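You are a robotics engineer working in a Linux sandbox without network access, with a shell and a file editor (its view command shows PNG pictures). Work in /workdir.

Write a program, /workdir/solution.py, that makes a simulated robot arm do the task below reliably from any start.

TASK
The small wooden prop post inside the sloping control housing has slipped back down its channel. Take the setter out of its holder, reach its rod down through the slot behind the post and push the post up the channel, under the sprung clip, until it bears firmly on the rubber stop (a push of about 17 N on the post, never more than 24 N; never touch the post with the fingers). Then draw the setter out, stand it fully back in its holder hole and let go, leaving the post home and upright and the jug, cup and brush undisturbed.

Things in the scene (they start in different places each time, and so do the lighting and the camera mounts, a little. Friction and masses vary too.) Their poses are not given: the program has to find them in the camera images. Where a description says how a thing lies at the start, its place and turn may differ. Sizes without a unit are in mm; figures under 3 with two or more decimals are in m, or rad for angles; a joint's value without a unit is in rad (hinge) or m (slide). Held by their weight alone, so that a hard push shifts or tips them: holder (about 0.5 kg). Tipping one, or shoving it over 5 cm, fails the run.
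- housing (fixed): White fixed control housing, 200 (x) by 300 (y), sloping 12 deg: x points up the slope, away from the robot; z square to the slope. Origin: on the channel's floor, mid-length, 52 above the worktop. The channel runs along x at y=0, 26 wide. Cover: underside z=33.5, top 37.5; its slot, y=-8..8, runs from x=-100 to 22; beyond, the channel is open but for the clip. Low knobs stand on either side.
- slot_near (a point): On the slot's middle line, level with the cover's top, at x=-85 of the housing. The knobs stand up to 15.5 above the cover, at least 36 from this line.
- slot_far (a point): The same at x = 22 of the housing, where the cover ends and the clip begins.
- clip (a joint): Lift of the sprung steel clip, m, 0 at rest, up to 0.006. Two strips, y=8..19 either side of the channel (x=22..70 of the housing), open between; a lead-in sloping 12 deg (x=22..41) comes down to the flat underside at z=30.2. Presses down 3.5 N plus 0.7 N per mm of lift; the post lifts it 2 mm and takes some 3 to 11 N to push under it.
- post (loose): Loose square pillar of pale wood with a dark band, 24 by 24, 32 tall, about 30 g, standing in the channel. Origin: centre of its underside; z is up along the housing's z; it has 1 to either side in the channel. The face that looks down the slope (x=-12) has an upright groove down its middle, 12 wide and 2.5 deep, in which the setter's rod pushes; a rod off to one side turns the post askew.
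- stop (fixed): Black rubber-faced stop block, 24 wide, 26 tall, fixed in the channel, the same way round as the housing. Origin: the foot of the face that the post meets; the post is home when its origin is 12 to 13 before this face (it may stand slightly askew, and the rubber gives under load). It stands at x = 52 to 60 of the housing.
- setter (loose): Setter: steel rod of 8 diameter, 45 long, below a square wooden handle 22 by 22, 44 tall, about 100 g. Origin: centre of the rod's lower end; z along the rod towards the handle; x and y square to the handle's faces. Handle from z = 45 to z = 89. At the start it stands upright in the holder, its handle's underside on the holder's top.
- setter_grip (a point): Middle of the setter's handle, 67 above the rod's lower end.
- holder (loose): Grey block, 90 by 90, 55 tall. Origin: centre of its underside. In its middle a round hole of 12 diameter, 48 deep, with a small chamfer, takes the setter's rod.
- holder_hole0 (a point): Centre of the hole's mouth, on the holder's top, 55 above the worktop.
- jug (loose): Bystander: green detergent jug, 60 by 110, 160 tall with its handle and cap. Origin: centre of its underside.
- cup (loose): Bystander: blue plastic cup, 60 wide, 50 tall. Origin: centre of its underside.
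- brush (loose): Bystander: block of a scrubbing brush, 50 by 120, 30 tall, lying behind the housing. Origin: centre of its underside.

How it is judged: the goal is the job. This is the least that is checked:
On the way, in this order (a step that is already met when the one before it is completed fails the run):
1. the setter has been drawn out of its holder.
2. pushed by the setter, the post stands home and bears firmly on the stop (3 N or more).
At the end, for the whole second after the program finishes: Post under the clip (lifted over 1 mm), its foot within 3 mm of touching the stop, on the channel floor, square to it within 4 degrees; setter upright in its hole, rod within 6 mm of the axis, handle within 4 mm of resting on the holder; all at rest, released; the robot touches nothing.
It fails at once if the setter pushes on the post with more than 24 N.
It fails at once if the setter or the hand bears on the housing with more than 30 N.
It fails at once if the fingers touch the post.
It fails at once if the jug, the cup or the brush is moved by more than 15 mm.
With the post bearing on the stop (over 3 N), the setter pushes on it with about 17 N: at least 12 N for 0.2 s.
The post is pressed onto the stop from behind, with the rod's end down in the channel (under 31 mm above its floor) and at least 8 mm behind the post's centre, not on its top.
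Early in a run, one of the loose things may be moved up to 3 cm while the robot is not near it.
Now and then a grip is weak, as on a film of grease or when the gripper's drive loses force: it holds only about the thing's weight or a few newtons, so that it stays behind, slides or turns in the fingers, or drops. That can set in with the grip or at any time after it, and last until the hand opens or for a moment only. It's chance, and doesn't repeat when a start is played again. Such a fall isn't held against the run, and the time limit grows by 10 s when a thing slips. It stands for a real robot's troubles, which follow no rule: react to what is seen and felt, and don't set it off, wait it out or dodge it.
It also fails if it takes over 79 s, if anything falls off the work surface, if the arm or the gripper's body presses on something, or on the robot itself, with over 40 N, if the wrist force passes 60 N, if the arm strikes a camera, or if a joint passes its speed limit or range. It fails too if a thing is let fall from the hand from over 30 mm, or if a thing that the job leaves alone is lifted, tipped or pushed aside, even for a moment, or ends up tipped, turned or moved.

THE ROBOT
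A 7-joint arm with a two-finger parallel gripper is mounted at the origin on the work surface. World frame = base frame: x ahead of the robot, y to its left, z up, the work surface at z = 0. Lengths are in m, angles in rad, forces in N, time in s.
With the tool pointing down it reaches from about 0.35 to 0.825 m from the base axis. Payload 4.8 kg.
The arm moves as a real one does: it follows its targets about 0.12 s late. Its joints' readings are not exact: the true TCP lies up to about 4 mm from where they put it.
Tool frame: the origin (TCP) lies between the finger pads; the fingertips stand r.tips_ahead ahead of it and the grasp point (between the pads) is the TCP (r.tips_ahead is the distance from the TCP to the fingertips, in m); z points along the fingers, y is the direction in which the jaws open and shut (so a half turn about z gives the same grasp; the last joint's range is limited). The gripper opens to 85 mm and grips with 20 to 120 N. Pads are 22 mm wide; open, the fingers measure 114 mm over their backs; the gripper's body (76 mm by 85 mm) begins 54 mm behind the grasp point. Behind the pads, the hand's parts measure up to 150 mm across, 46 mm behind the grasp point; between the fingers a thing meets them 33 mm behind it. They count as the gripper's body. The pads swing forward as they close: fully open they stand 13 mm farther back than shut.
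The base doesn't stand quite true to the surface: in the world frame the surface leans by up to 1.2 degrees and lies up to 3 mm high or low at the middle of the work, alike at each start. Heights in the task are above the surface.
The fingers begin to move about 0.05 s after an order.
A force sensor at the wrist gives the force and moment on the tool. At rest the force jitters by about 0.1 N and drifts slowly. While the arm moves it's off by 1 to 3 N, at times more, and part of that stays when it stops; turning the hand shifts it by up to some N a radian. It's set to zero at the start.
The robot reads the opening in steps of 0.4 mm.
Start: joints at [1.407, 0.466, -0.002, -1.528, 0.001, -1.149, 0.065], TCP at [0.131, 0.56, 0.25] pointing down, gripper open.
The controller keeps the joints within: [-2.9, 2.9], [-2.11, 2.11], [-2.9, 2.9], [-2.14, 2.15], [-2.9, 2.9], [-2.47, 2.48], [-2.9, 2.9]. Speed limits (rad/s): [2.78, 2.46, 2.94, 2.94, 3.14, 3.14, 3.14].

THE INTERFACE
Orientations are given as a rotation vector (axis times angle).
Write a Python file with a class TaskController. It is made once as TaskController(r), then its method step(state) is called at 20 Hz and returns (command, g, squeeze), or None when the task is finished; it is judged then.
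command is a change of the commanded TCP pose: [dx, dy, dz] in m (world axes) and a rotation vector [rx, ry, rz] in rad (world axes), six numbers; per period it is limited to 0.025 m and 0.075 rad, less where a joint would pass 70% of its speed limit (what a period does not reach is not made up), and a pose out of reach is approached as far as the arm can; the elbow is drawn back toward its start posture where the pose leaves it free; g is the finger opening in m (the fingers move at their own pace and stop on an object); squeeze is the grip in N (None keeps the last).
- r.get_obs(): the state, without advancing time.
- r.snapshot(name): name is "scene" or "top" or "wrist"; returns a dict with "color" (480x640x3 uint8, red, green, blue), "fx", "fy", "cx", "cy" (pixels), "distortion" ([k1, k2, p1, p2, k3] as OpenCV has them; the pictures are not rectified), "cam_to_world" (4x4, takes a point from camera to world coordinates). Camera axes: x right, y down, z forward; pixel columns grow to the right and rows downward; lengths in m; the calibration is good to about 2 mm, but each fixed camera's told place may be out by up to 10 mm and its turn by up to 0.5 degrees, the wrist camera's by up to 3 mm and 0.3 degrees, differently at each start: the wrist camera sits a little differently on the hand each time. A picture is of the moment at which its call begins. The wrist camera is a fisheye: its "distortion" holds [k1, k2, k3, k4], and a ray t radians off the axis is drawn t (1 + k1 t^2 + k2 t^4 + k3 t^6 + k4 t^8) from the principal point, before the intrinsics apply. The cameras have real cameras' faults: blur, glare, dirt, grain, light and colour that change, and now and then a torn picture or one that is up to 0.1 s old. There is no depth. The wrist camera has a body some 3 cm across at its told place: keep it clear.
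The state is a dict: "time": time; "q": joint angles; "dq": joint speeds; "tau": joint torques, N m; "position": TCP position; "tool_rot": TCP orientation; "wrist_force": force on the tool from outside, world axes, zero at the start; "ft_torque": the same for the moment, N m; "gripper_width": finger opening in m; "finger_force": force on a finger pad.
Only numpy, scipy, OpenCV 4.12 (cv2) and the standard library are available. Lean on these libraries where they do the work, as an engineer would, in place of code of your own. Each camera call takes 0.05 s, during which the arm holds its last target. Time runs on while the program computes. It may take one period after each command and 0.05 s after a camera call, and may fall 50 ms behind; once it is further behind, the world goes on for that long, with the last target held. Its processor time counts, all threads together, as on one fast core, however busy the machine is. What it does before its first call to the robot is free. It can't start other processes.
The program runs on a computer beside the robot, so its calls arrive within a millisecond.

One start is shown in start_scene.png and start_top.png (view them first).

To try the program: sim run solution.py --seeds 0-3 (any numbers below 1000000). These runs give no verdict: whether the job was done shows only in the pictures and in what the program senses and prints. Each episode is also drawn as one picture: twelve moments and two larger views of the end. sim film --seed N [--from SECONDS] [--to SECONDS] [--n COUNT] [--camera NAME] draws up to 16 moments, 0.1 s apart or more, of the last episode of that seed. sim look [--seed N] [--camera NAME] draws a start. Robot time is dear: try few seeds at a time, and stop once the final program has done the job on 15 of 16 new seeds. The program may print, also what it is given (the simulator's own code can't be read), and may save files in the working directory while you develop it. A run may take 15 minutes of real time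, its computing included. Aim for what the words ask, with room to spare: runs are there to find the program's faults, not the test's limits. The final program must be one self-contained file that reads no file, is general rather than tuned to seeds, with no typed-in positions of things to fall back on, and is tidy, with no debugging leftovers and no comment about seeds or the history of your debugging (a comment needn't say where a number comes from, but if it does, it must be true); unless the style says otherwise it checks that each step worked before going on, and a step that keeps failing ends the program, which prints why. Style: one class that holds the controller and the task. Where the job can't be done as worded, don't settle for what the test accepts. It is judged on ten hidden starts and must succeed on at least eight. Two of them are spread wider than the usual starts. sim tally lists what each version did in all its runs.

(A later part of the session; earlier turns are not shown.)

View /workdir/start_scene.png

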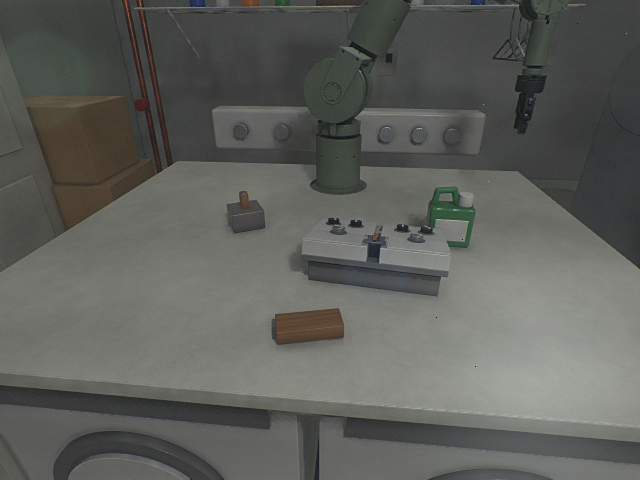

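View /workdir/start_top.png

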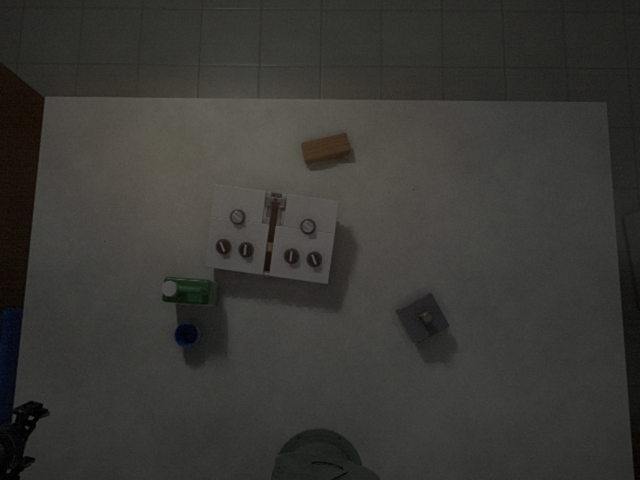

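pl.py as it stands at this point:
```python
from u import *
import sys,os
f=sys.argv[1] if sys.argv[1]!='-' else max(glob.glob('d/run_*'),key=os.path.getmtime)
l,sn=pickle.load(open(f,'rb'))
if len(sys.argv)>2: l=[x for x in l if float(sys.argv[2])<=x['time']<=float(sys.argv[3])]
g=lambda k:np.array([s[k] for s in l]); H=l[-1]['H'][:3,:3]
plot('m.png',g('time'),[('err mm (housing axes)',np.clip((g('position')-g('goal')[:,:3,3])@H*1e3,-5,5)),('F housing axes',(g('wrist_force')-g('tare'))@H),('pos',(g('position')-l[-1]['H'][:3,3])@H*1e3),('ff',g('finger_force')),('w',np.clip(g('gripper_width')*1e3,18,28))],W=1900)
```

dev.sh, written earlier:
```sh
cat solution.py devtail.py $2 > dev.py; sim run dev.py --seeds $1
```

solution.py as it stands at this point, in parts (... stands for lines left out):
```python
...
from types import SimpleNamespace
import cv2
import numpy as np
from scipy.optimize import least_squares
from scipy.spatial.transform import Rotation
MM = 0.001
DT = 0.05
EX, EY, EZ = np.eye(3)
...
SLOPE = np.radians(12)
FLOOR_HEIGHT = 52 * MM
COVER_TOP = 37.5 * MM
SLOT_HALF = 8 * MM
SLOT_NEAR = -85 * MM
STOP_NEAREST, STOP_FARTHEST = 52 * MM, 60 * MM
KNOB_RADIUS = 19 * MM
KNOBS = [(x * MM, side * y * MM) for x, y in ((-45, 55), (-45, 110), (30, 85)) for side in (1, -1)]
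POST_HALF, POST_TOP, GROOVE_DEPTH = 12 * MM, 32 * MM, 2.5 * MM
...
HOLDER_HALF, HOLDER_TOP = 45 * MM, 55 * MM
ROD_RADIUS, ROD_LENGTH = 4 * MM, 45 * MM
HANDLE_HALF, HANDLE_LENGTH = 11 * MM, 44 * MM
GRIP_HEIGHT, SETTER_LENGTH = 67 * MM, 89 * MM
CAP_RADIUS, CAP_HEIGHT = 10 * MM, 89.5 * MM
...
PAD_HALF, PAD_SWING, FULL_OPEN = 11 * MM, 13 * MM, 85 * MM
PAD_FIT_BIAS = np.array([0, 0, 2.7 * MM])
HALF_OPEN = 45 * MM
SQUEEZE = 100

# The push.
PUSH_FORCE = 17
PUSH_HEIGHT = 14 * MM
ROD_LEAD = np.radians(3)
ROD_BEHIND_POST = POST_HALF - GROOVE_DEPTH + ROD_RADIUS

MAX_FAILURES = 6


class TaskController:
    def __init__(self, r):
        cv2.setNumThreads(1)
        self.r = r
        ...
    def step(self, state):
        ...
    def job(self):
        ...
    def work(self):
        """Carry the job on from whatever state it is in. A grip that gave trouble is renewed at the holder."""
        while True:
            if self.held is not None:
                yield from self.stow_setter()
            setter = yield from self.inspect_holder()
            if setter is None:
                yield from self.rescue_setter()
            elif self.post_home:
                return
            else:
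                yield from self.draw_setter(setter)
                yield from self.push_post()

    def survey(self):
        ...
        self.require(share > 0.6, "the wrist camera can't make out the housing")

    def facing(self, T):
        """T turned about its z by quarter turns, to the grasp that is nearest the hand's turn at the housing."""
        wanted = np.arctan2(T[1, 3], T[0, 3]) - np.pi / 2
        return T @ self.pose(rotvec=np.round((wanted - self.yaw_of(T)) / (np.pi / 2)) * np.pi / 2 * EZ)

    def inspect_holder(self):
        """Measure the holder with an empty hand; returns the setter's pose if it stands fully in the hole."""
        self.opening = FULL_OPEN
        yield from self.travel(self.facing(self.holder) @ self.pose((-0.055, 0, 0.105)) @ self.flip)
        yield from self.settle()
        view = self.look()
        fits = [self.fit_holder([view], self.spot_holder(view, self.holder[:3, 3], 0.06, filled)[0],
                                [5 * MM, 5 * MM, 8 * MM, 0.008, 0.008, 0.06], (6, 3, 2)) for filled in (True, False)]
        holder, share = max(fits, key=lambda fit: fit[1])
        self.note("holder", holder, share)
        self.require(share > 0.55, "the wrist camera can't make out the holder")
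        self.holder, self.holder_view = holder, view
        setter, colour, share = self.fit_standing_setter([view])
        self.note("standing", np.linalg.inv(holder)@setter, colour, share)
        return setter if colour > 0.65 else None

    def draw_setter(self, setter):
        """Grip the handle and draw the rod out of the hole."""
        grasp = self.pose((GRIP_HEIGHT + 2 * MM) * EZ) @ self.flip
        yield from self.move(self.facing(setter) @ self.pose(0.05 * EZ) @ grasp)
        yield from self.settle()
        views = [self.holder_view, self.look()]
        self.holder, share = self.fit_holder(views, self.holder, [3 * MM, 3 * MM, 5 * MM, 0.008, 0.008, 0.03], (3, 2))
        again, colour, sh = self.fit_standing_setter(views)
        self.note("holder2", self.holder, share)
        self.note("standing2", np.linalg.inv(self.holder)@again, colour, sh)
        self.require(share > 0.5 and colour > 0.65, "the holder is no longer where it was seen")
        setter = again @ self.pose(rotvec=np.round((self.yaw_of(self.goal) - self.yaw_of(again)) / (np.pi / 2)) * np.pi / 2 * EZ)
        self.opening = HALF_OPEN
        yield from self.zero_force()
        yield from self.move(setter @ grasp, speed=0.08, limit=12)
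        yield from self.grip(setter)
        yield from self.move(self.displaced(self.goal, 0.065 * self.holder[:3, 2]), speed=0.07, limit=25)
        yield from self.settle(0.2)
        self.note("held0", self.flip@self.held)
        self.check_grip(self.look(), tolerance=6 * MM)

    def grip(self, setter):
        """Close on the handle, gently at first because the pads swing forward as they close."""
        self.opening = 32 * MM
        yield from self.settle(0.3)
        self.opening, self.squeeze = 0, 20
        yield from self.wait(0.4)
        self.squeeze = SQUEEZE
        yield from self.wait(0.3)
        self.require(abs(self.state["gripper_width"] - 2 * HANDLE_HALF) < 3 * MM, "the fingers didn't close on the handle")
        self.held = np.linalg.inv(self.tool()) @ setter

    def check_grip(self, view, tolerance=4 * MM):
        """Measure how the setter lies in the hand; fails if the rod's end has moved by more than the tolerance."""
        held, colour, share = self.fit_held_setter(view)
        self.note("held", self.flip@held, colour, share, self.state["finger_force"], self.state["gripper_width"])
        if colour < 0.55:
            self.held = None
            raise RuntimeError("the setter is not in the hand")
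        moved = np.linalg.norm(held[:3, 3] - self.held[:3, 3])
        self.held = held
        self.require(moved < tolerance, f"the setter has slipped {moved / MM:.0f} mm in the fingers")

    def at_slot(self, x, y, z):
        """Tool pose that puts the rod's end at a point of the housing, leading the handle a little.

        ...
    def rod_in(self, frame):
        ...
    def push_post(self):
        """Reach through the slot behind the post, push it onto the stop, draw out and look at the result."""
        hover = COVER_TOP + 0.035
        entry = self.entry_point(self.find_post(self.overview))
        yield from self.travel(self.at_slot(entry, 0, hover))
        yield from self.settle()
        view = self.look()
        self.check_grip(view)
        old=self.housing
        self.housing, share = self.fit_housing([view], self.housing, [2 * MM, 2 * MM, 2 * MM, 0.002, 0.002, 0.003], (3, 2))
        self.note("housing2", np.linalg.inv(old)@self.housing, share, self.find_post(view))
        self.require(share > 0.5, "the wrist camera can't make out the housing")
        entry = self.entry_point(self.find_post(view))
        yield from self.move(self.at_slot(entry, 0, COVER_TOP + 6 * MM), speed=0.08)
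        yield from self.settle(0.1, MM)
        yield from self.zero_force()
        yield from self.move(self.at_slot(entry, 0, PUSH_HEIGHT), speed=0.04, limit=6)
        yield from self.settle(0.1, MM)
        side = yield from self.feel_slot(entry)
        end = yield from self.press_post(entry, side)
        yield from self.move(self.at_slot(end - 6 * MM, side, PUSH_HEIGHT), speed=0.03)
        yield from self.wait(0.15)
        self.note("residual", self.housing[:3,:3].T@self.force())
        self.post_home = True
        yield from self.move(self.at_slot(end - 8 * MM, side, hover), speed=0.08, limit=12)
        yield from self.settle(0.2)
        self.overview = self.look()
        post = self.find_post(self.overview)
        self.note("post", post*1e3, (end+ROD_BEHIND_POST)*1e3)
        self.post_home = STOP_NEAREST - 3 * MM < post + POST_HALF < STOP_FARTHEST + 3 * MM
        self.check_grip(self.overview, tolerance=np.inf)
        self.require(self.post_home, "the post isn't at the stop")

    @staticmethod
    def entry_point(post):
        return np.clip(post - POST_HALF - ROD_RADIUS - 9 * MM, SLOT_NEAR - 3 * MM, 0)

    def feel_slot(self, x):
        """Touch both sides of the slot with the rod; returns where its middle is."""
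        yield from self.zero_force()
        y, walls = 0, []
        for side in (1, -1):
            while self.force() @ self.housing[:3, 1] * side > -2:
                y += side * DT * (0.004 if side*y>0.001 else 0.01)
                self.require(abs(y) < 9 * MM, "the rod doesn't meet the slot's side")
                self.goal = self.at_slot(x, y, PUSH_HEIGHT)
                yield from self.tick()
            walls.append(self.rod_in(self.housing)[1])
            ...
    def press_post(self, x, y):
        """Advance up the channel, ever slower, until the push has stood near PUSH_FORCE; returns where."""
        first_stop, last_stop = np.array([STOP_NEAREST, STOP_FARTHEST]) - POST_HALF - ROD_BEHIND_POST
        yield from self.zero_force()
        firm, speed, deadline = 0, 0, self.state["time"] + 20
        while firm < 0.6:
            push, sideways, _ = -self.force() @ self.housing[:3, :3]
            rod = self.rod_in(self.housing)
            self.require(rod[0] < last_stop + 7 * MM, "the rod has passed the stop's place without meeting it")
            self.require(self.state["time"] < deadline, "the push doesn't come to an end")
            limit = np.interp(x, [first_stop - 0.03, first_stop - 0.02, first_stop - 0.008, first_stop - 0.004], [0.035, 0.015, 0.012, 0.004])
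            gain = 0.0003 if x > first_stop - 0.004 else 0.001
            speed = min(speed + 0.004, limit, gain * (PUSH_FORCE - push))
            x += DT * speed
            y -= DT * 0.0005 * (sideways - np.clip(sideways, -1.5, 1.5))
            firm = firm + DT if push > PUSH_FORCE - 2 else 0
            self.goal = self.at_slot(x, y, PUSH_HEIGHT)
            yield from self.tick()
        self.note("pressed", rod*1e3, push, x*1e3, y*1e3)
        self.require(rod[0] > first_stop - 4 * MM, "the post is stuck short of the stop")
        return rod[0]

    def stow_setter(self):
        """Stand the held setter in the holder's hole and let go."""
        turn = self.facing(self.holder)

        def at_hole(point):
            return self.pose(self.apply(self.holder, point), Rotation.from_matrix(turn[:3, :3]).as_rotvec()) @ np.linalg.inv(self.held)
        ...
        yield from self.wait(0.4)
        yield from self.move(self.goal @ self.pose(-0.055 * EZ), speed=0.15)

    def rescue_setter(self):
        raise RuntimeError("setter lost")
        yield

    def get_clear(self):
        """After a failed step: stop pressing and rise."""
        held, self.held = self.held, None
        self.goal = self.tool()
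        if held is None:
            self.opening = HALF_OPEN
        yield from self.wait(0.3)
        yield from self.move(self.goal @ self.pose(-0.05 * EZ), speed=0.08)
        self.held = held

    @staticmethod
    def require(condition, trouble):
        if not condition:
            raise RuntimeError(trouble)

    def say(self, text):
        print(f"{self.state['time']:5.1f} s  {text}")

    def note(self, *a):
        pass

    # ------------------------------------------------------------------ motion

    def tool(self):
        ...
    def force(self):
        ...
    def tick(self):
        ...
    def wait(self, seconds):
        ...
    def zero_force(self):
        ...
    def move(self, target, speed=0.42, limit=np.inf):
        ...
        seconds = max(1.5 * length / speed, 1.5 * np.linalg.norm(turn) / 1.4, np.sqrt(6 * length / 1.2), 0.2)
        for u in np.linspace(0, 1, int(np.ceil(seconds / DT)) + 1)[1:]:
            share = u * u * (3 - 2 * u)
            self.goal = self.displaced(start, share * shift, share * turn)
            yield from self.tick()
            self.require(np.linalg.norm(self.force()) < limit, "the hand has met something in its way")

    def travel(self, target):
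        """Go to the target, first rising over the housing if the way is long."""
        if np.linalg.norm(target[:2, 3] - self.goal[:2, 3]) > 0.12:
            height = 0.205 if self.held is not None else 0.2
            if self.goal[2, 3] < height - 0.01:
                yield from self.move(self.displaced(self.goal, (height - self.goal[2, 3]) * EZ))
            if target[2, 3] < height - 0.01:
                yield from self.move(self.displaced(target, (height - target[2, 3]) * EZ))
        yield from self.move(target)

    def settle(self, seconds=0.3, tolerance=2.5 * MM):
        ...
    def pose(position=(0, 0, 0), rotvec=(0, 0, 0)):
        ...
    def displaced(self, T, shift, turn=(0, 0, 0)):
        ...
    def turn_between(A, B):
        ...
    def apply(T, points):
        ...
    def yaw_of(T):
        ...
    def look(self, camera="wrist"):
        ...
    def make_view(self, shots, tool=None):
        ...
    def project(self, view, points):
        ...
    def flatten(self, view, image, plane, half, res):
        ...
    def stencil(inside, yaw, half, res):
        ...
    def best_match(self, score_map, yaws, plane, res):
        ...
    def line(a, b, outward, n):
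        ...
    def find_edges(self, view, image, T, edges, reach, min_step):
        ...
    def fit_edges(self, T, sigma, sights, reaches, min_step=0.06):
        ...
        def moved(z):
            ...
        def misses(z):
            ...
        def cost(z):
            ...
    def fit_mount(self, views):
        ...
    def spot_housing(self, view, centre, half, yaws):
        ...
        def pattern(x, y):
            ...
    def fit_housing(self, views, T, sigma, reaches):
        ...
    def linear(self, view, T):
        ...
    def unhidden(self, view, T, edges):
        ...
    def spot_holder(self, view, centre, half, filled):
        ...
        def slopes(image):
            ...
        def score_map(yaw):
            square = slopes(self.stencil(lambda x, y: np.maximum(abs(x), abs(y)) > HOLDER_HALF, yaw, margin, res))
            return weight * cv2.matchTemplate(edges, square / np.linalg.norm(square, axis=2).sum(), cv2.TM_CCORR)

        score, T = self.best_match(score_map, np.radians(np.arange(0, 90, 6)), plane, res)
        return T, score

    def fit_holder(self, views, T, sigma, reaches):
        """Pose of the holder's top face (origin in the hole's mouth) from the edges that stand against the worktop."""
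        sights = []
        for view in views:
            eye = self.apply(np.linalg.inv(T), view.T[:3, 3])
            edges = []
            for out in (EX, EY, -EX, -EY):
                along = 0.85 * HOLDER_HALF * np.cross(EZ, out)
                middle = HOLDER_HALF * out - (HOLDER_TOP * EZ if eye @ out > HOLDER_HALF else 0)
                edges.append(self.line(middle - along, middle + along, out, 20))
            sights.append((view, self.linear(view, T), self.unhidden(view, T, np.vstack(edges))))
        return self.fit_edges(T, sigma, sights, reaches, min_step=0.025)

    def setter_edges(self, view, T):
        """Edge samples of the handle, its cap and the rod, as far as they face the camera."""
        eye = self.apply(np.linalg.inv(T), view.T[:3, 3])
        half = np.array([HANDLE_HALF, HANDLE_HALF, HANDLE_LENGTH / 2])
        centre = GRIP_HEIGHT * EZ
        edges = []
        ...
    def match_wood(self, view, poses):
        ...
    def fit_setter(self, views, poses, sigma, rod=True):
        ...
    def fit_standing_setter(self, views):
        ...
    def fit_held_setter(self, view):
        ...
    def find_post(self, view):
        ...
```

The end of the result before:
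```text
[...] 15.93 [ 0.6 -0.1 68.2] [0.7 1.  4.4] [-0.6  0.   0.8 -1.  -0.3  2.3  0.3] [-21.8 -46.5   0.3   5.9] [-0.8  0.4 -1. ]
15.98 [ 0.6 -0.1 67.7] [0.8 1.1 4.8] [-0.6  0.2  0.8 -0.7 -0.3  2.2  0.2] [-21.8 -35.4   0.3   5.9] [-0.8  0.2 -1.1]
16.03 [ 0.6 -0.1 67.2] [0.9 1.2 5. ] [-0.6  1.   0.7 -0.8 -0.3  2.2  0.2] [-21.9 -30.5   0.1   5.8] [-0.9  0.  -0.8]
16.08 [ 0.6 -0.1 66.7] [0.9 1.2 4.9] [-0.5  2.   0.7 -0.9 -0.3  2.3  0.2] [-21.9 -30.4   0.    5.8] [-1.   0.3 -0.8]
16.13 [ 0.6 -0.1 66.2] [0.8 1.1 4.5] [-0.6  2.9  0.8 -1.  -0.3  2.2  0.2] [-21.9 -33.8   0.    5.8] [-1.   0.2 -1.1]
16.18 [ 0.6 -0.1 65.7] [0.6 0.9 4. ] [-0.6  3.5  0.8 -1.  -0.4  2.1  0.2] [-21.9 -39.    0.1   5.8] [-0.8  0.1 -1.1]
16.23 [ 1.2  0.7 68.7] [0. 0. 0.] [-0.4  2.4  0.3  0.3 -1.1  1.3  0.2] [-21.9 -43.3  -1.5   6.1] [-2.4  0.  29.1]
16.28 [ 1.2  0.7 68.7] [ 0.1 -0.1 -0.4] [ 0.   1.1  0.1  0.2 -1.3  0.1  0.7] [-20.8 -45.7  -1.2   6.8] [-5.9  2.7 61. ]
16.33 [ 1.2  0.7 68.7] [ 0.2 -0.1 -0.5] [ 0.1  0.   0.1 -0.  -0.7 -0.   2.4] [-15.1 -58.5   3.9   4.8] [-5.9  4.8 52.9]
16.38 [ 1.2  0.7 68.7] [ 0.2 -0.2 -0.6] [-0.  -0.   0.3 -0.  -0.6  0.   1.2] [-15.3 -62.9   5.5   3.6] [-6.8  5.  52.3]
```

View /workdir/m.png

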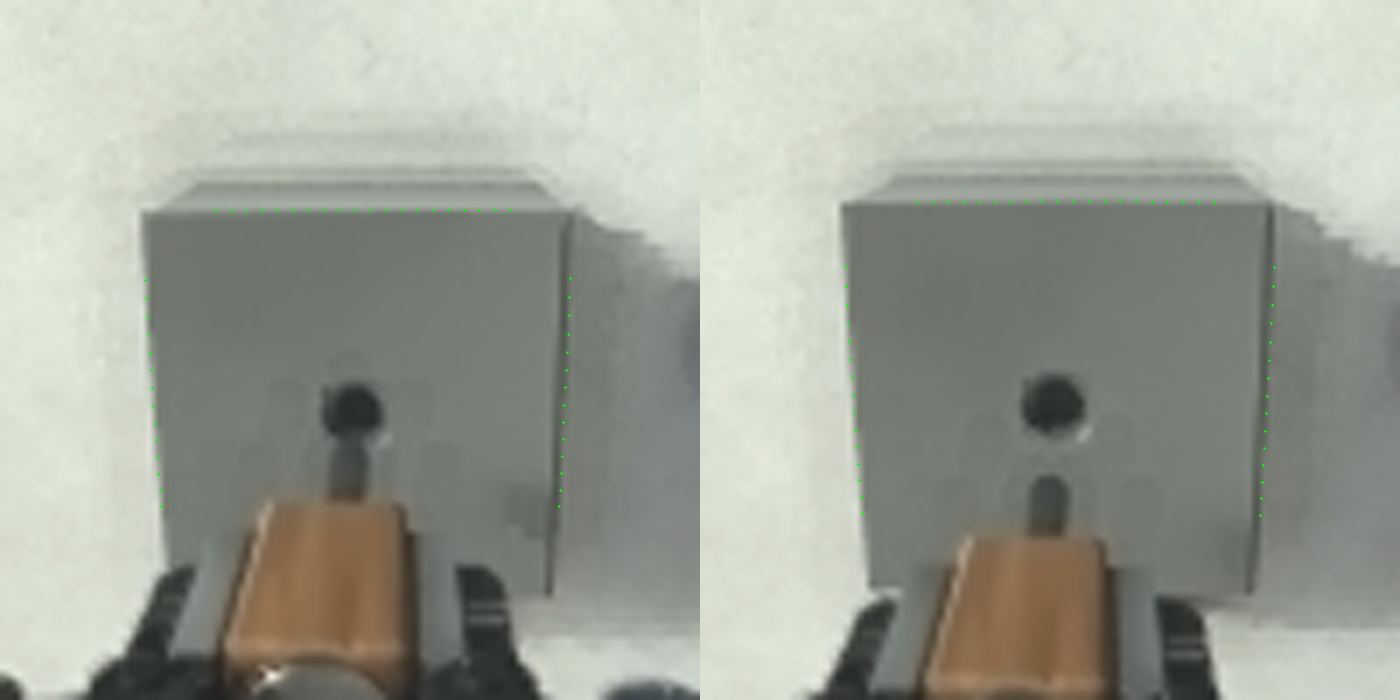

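```bash
cd /workdir; cat > ed.py <<'E'
import re
class Ed:
    def __init__(s,f='/workdir/solution.py'): s.f=f; s.t=open(f).read()
    def rep(s,a,b):
        assert s.t.count(a)==1,(s.t.count(a),a); s.t=s.t.replace(a,b)
    def fn(s,name,new):
        m=re.search(r'(    @staticmethod\n)?    def '+name+r'\(.*?(?=\n    (def |@|# ---)|\Z)',s.t,re.S); assert m,name
        s.t=s.t[:m.start()]+(new.strip('\n')+'\n' if new.strip() else '')+s.t[m.end()+(0 if new.strip() else 1):]
    def save(s): open(s.f,'w').write(s.t)
E
python3 - <<'E'
from ed import *
e=Ed()
e.fn('fit_holder','''
    def fit_holder(self, views, T, sigma, reaches):
        """Pose of the holder's top face, with its origin in the hole's mouth, from the face's four edges."""
        sights = []
        for view in views:
            eye = self.apply(np.linalg.inv(T), view.T[:3, 3])
            brightness = self.linear(view, T)
            for out in (EX, EY, -EX, -EY):
                along = 0.85 * HOLDER_HALF * np.cross(EZ, out)
                edges = self.unhidden(view, T, self.line(HOLDER_HALF * out - along, HOLDER_HALF * out + along, out, 20))
                if len(edges) and eye @ out < HOLDER_HALF:
                    sights.append((view, brightness, edges))
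        return self.fit_edges(T, sigma, sights, reaches, min_step=0.025)
''')
e.fn('inspect_holder','''
    def measure_holder(self, view):
        """Update the holder's pose from a view straight down on it. It may have been moved, and may be empty."""
        fits = [self.fit_holder([view], self.spot_holder(view, self.holder[:3, 3], 0.06, filled)[0],
                                [5 * MM, 5 * MM, 8 * MM, 0.008, 0.008, 0.06], (6, 3, 2)) for filled in (True, False)]
        holder, share = max(fits, key=lambda fit: fit[1])
        self.note("holder", holder, share)
        self.require(share > 0.55, "the wrist camera can't make out the holder")
        self.holder, self.holder_view = self.facing(holder), view

    def inspect_holder(self):
        """Measure the holder with an empty hand; returns the setter's pose if it stands fully in the hole."""
        self.opening = FULL_OPEN
        yield from self.travel(self.facing(self.holder) @ self.pose((-0.06, 0, 0.105)) @ self.flip)
        yield from self.settle()
        self.measure_holder(self.look())
        setter, colour, share = self.fit_standing_setter([self.holder_view])
        self.note("standing", np.linalg.inv(self.holder)@setter, colour, share)
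        return setter if colour > 0.65 else None
''')
e.rep('''        yield from self.move(self.displaced(self.goal, 0.065 * self.holder[:3, 2]), speed=0.07, limit=25)
''','''        yield from self.lift(self.holder[:3, 2], 0.065)
''')
e.fn('grip','''
    def grip(self, setter):
        """Close lightly on the handle. The pads swing forward as they tighten, so the full squeeze comes with the lift."""
        self.opening = 32 * MM
        yield from self.settle(0.3)
        self.opening, self.squeeze = 0, 20
        yield from self.wait(0.4)
        self.require(abs(self.state["gripper_width"] - 2 * HANDLE_HALF) < 3 * MM, "the fingers didn't close on the handle")
        self.held = np.linalg.inv(self.tool()) @ setter

    def lift(self, direction, distance):
        """Raise the lightly gripped setter, tightening the grip as soon as it is clear of its support."""
        start = self.goal
        for s in self.glide([0, 0.004, 0.02, distance - 0.015, distance], [0.012, 0.02, 0.07, 0.08, 0.015]):
            self.goal = self.displaced(start, s * direction)
            if (self.state["position"] - start[:3, 3]) @ direction > 1.5 * MM:
                self.squeeze = SQUEEZE
            yield from self.tick()
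            self.require(np.linalg.norm(self.force()) < 25, "the setter is caught")
''')
e.rep('''    def travel(self''','''    @staticmethod
    def glide(marks, speeds):
        """One distance per period, from the first mark to the last, at a speed that passes through those given."""
        s = marks[0]
        while s < marks[-1]:
            s = min(s + DT * np.interp(s, marks, speeds), marks[-1])
            yield s

    def travel(self''')
e.rep('''        yield from self.move(self.at_slot(entry, 0, COVER_TOP + 6 * MM), speed=0.08)
        yield from self.settle(0.1, MM)
        yield from self.zero_force()
        yield from self.move(self.at_slot(entry, 0, PUSH_HEIGHT), speed=0.04, limit=6)
        yield from self.settle(0.1, MM)
''','''        yield from self.move(self.at_slot(entry, 0, hover), speed=0.08)
        yield from self.zero_force()
        heights = np.array([hover, hover - 0.008, COVER_TOP + 0.016, COVER_TOP + 0.002, COVER_TOP - 0.002, COVER_TOP - 0.008, PUSH_HEIGHT + 0.008, PUSH_HEIGHT])
        for s in self.glide(-heights, [0.02, 0.05, 0.04, 0.008, 0.008, 0.025, 0.025, 0.008]):
            self.goal = self.at_slot(entry, 0, -s)
            yield from self.tick()
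            self.require(np.linalg.norm(self.force()) < 5, "the rod is blocked on its way into the slot")
''')
e.fn('stow_setter','''
    def at_hole(self, point):
        """Tool pose that holds the setter upright with the rod's end at a point of the holder."""
        return self.holder @ self.pose(point) @ np.linalg.inv(self.held)

    def stow_setter(self):
        """Stand the held setter in the holder's hole and let go."""
        yield from self.travel(self.at_hole((-0.06, 0, 0.035)))
        yield from self.settle()
        view = self.look()
        self.check_grip(view, tolerance=np.inf)
        self.measure_holder(view)
        point = 0.028 * EZ
        yield from self.move(self.at_hole(point), speed=0.15)
        yield from self.zero_force()
        depths = np.array([-28, -21, -15, -2, 3, 12, 30, 42, 48]) * MM
        for s in self.glide(depths, [0.02, 0.04, 0.035, 0.007, 0.007, 0.045, 0.045, 0.005, 0.005]):
            force = self.force() @ self.holder[:3, :3]
            if force[2] > 4:
                break
            point[:2] += DT * 0.001 * (force[:2] - np.clip(force[:2], -1.5, 1.5))
            point[2] = -s
            self.goal = self.at_hole(point)
            yield from self.tick()
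        depth = -self.rod_in(self.holder)[2]
        self.note("seated", self.rod_in(self.holder)*1e3, force)
        self.require(depth > ROD_LENGTH - 6 * MM, "the rod is blocked on its way into the hole")
        self.goal = self.at_hole(np.r_[point[:2], -depth + 0.5 * MM])
        self.held, self.opening = None, HALF_OPEN
        yield from self.wait(0.4)
        yield from self.move(self.goal @ self.pose(-0.055 * EZ), speed=0.15)
''')
e.fn('get_clear','''
    def get_clear(self):
        """After a failed step: give way to the force, then rise."""
        held, self.held = self.held, None
        force = self.force()
        self.goal = self.displaced(self.tool(), 2.5 * MM * force / max(np.linalg.norm(force), 5))
        if held is None:
            self.opening = HALF_OPEN
        yield from self.wait(0.3)
        up = -self.goal[:3, 2] if held is None else (self.goal @ held)[:3, 2]
        yield from self.move(self.displaced(self.goal, 0.055 * up), speed=0.08)
        self.held = held
''')
e.rep("[0.035, 0.015, 0.012, 0.004]","[0.035, 0.015, 0.010, 0.003]")
e.rep("MAX_FAILURES = 6","MAX_FAILURES = 2")
e.save()
E
sh dev.sh 2; python3 pl.py - 9 45
```

View /workdir/m.png

```text
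seed 2: ran (49.62 s, 0.32 s of it while the program computed)
  peaks (forces smoothed over 0.04 s; joint_speed as a share of its limit): {'wrist_N': 19.82, 'joint_speed': 0.28}
  printed:
    /workdir/d/run_57563961.pkl
      4.7 housing [642.7 -30.2  56.6] [-11.6 -11.8  -0.4] 0.993 [ 1.45 -1.26 -0.47] -0.0315
      7.3 holder [431.8 312.6  59.5] [15.7  0.1 -0.1] 1.0
      7.3 standing [ -0.2   0.9 -45. ] [20.2  0.   0. ] 0.8606 0.8519
      8.4 holder2 [431.7 312.6  59.6] [-74.3  -0.2  -0.1] 1.0
      8.4 standing2 [ -0.3   0.6 -45. ] [16.8  0.   0. ] 0.902 0.8611
     12.2 held0 [  0.   -0.1 -69.2] [0.  0.1 0. ]
     12.2 held [  0.6  -0.4 -70.5] [-0.  -1.3 -0.3] 0.9375 0.7639 97.7654 0.0209
     15.3 held [  0.1  -0.3 -67.1] [-0.   0.7 -0.2] 0.8458 0.75 97.7846 0.0209
     15.3 housing2 [0.1 0.1 0.5] [ 0.  0. -0.] 1.0 -0.0315
     21.4 walls [ 4.19 -4.23] -0.0207
     35.6 pressed [32.79 -0.16 13.64] 16.9332 36.2758 -0.0207
     36.2 residual [-0.27  0.08 -0.39]
     37.6 post 45.5 46.2878
     37.6 held [ -0.1  -0.7 -66.6] [-0.   1.3 -0.4] 0.7876 0.7639 98.9955 0.0209
     40.8 held [ -0.5  -0.1 -70.4] [ 0.  -0.6 -0.1] 0.9356 0.8056 99.0058 0.0209
     40.8 holder [430.6 311.6  59.3] [15.7  0.1  0.1] 0.8375
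     46.2 seated [ -0.22   0.24 -45.76] [-2.47 -1.82 18.74]
     48.1 holder [430.6 311.7  59.3] [15.7  0.1 -0.1] 0.9875
     48.1 standing [  0.6   1.6 -45. ] [-5.1  0.   0. ] 0.8261 0.7963
     48.1 s  done: the post is home and the setter stands in its holder
seed 2 drawn, picture: /workdir/pics/film_16_2.png
1 run
```

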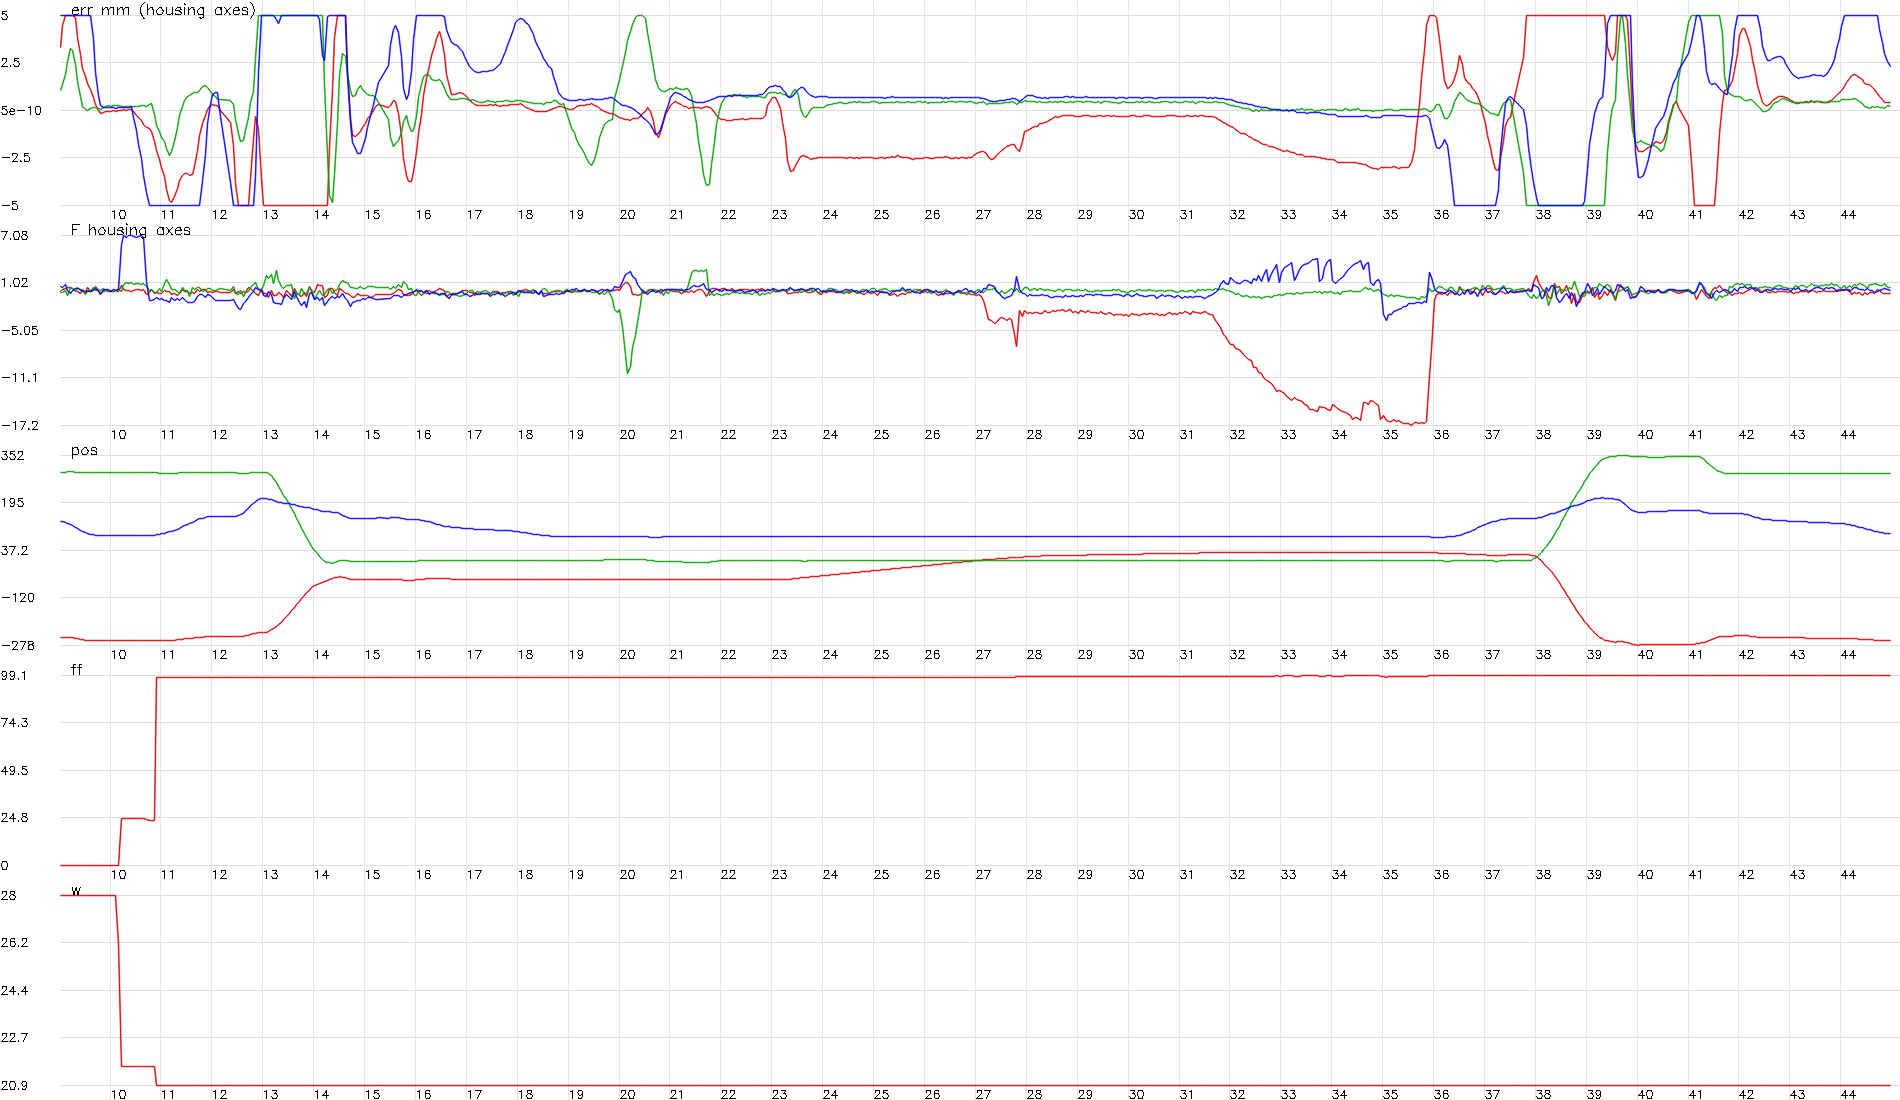

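View /workdir/pics/film_16_2.png

```bash
cd /workdir; python3 - <<'E'
from ed import *
e=Ed()
e.rep("[first_stop - 0.03, first_stop - 0.02, first_stop - 0.008, first_stop - 0.004], [0.035, 0.015, 0.010, 0.003]","[first_stop - 0.035, first_stop - 0.02, first_stop - 0.008, first_stop - 0.002], [0.04, 0.02, 0.014, 0.006]")
e.rep("gain = 0.0003 if x > first_stop - 0.004 else 0.001","gain = np.interp(x, [first_stop - 0.02, first_stop - 0.002], [0.0025, 0.0006])")
e.rep("MAX_FAILURES = 2","MAX_FAILURES = 3")
e.save()
E
sh dev.sh 3-6
```

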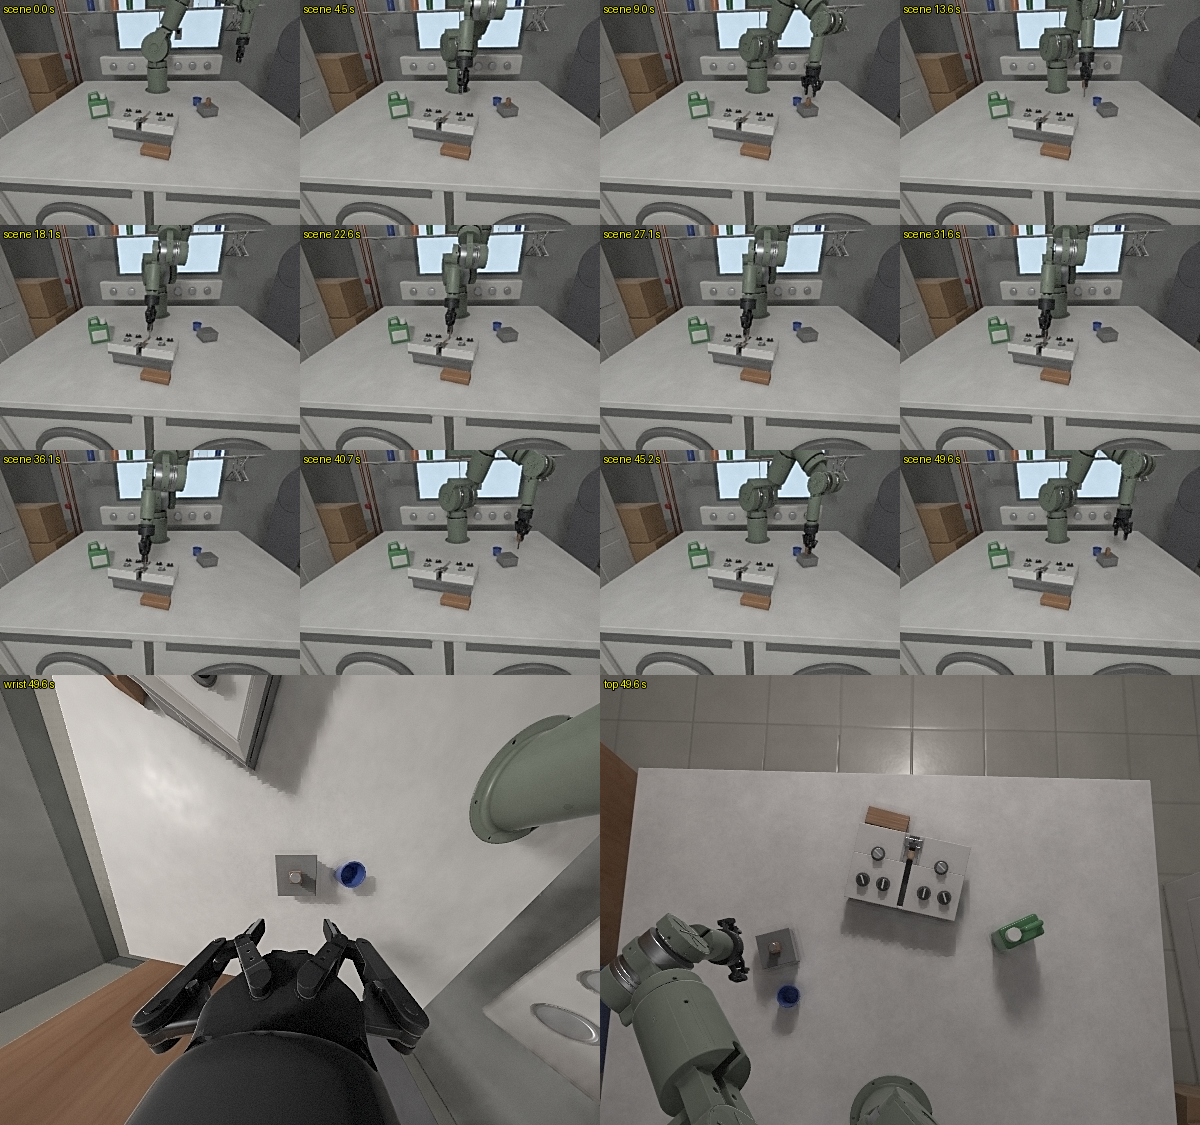

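```text
seed 3: ran (42.62 s, 0.22 s of it while the program computed)
  peaks (forces smoothed over 0.04 s; joint_speed as a share of its limit): {'wrist_N': 18.56, 'joint_speed': 0.39}
  printed:
    /workdir/d/run_58535117.pkl
      4.3 housing [599.  -87.7  57.2] [  2.6 -11.9  -0.4] 0.9928 [-0.77 -0.92  1.01] -0.028
      7.2 holder [ 483.  -347.9   62.7] [14.   0.1 -0. ] 0.9
      7.2 standing [ -1.3  -0.1 -45. ] [-11.8   0.    0. ] 0.8644 0.6562
      9.8 holder2 [ 483.1 -347.8   63.4] [-166.    -0.1    0.1] 0.9143
      9.8 standing2 [ -1.   -1.1 -45. ] [-8.3  0.   0. ] 0.8849 0.6759
     13.5 held0 [  0.5   1.7 -69.6] [-0.1  0.1  0.2]
     13.5 held [  2.3  -0.2 -64.8] [-0.   0.2 -0. ] 0.9509 0.875 97.626 0.0209
     16.7 held [  1.1  -0.2 -67.1] [-0.  -0.1  0.2] 0.8131 0.7639 97.7955 0.0209
     16.7 housing2 [ 0.2 -0.2  0.9] [ 0.  0. -0.] 1.0 -0.029
     22.8 walls [ 4.17 -4.27] -0.049
     29.8 pressed [28.01  0.28 13.68] 18.0518 31.2877 -0.049
     30.4 residual [ 0.2  -0.41 -0.03]
     31.8 post 42.0 41.5055
     31.8 held [  1.7  -0.6 -68.1] [-0. -1.  0.] 0.779 0.7361 98.8607 0.0209
     34.6 held [  1.7   0.  -66.1] [-0. -0.  0.] 0.9317 0.8333 98.8393 0.0209
     34.6 holder [ 483.1 -347.9   63.9] [14.1 -0.1  0.2] 1.0
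     39.2 seated [ -0.25  -0.24 -42.06] [-0.57 -3.51 18.62]
     41.1 holder [ 483.  -348.1   63.1] [14.   0.1  0.1] 1.0
     41.1 standing [ -1.1  -0.8 -45. ] [5.8 0.  0. ] 0.834 0.8148
     41.1 s  done: the post is home and the setter stands in its holder
seed 4: ran (24.6 s, 0.25 s of it while the program computed)
  peaks (forces smoothed over 0.04 s; joint_speed as a share of its limit): {'wrist_N': 13.74, 'joint_speed': 0.23}
  printed:
    /workdir/d/run_58535114.pkl
      4.6 housing [663.1 -28.1  55.8] [-11.6 -11.8  -0.3] 0.9932 [-0.24 -0.83 -2.06] -0.028
      7.1 holder [603.3 290.1  57.9] [20.2  0.  -0.1] 0.8625
      7.1 standing [  0.3   0.9 -45. ] [8.6 0.  0. ] 0.8764 0.875
      8.3 holder2 [603.1 290.1  58.3] [-69.9  -0.2  -0.2] 0.8952
      8.3 standing2 [ -0.1   0.9 -45. ] [5.8 0.  0. ] 0.9044 0.9068
     12.0 held0 [ -1.3   0.2 -68.8] [-0.   0.3  0.1]
     12.0 held [ -0.3  -1.  -67.6] [ 0.  -0.7 -0.2] 0.937 0.875 97.6094 0.0209
     15.0 held [  0.5  -0.4 -61.3] [-0.   1.7 -0. ] 0.8161 0.8889 97.6679 0.0209
     15.0 s  trouble: the setter has slipped 6 mm in the fingers
     19.0 held [ -1.1  -0.2 -66.2] [-0.   0.9 -0.1] 0.9093 0.7917 97.6731 0.0209
     19.0 holder [555.6 298.4  65.4] [22.3  0.2  0.1] 0.5
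     19.0 s  trouble: the wrist camera can't make out the holder
     21.8 held [ -1.   -0.3 -65.9] [-0.   0.9 -0.1] 0.923 0.7639 97.5718 0.0209
     21.8 holder [559.9 294.9  64.2] [ 0.4 -0.   0. ] 0.325
     21.8 s  trouble: the wrist camera can't make out the holder
     23.3 s  giving up after 3 failed steps
seed 5: ran (42.2 s, 0.3 s of it while the program computed)
  peaks (forces smoothed over 0.04 s; joint_speed as a share of its limit): {'wrist_N': 19.12, 'joint_speed': 0.28}
  printed:
    /workdir/d/run_58535085.pkl
      4.6 housing [660.4 -38.9  56.2] [ -6.  -11.8  -0.2] 1.0 [-2.13 -1.56 -1.24] -0.032
      7.5 holder [450.9 394.1  58.4] [27.  0.  0.] 0.925
      7.5 standing [ -0.1   0.7 -45. ] [15.  0.  0.] 0.8396 0.7963
      8.6 holder2 [450.9 394.1  58.5] [-63.    0.1  -0.1] 0.9434
      8.6 standing2 [ -0.4   0.6 -45. ] [15.4  0.   0. ] 0.8909 0.9537
     12.4 held0 [  0.1   0.2 -69.4] [-0.   0.1  0. ]
     12.4 held [  2.   -0.4 -68.8] [ 0.  -1.9 -0.1] 0.9328 0.8056 97.5412 0.0209
     15.7 held [  0.4  -0.3 -69.2] [ 0.  -0.6 -0. ] 0.8407 0.75 97.5519 0.0209
     15.7 housing2 [0.2 0.1 0.6] [ 0.  0. -0.] 1.0 -0.0325
     21.9 walls [ 4.55 -3.91] 0.3177
     28.3 pressed [28.17  0.29 13.52] 17.6351 31.3514 0.3177
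     28.9 residual [-0.21 -0.02 -0.35]
     30.3 post 41.0 41.6656
     30.3 held [  0.9  -0.3 -66.7] [-0.   0.1 -0.1] 0.7999 0.8194 98.6256 0.0209
     33.8 held [  0.8  -0.  -68.1] [ 0.  -0.5 -0.1] 0.9342 0.8611 98.6206 0.0209
     33.8 holder [450.5 393.3  58.5] [27.1  0.   0.1] 1.0
     38.7 seated [ -0.18   0.33 -43.51] [-2.32 -1.72 17.15]
     40.7 holder [450.4 393.4  58.8] [27.1  0.1  0.1] 1.0
     40.7 standing [ -0.    0.7 -45. ] [-0.  0.  0.] 0.8463 0.875
     40.7 s  done: the post is home and the setter stands in its holder
seed 6: ran (49.98 s, 0.38 s of it while the program computed)
  peaks (forces smoothed over 0.04 s; joint_speed as a share of its limit): {'wrist_N': 18.13, 'joint_speed': 0.22}
  printed:
    /workdir/d/run_58535099.pkl
      4.5 housing [651.6  82.3  56. ] [ -3.3 -11.7  -0.4] 1.0 [ 0.17 -1.8   2.09] -0.023
      7.1 holder [496.9 430.2  58.1] [25.1  0.   0.1] 0.9375
      7.1 standing [ -0.3   1.2 -45. ] [-13.5   0.    0. ] 0.6703 0.5469
      8.6 holder2 [496.8 430.1  58.3] [-65.  -0.   0.] 0.9619
      8.6 standing2 [ -0.6   0.8 -45. ] [-17.1   0.    0. ] 0.7888 0.678
     12.3 held0 [ -0.3   0.7 -68.2] [0.  0.2 0.1]
     12.3 held [  1.6  -0.1 -66.2] [ 0.  -0.6 -0.3] 0.9315 0.7639 97.3402 0.0209
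     15.5 held [  1.7  -0.1 -62.8] [-0.   0.9 -0.1] 0.8845 0.8611 97.3526 0.0209
     15.5 housing2 [-0.2  0.   0.8] [0.1 0.  0. ] 1.0 -0.0245
     21.6 walls [ 3.43 -5.41] -0.9878
     29.4 pressed [35.53 -1.02 13.55] 17.1886 38.5534 -0.9878
     30.1 residual [-0.22  0.02 -0.8 ]
     31.5 post 49.0 49.0262
     31.5 held [  1.4   0.  -64.6] [-0.   0.4 -0.1] 0.8704 0.8333 98.3257 0.0209
     34.6 held [  0.4  -0.2 -67.6] [ 0.  -0.5 -0.1] 0.9346 0.6944 98.3785 0.0209
     34.6 holder [448.1 407.7  55.1] [22.1 -0.3  0.1] 0.45
     34.6 s  trouble: the wrist camera can't make out the holder
     37.4 held [  0.6  -0.3 -67.1] [ 0.  -0.2 -0. ] 0.9353 0.7778 98.2223 0.0209
     37.4 holder [450.9 408.1  57.8] [24.1 -0.  -0.1] 0.5
     37.4 s  trouble: the wrist camera can't make out the holder
     40.1 held [  0.6  -0.2 -67.7] [ 0.  -0.6 -0. ] 0.9385 0.7778 98.2241 0.0209
     40.1 holder [449.3 405.8  57.5] [27.3 -0.2  0.2] 0.6
     45.3 seated [ -0.18   0.34 -43.57] [-0.76 -0.88  7.61]
     47.2 holder [495.7 429.   57.7] [25.  -0.1  0.2] 0.9667
     47.2 standing [ -0.1   1.4 -45. ] [-39.5   0.    0. ] -0.084 0.0625
     47.2 s  trouble: setter lost
     48.7 s  giving up after 3 failed steps
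seed 3 drawn, picture: /workdir/pics/film_20_3.png
seed 4 drawn, picture: /workdir/pics/film_20_4.png
seed 5 drawn, picture: /workdir/pics/film_20_5.png
seed 6 drawn, picture: /workdir/pics/film_20_6.png
4 run
```

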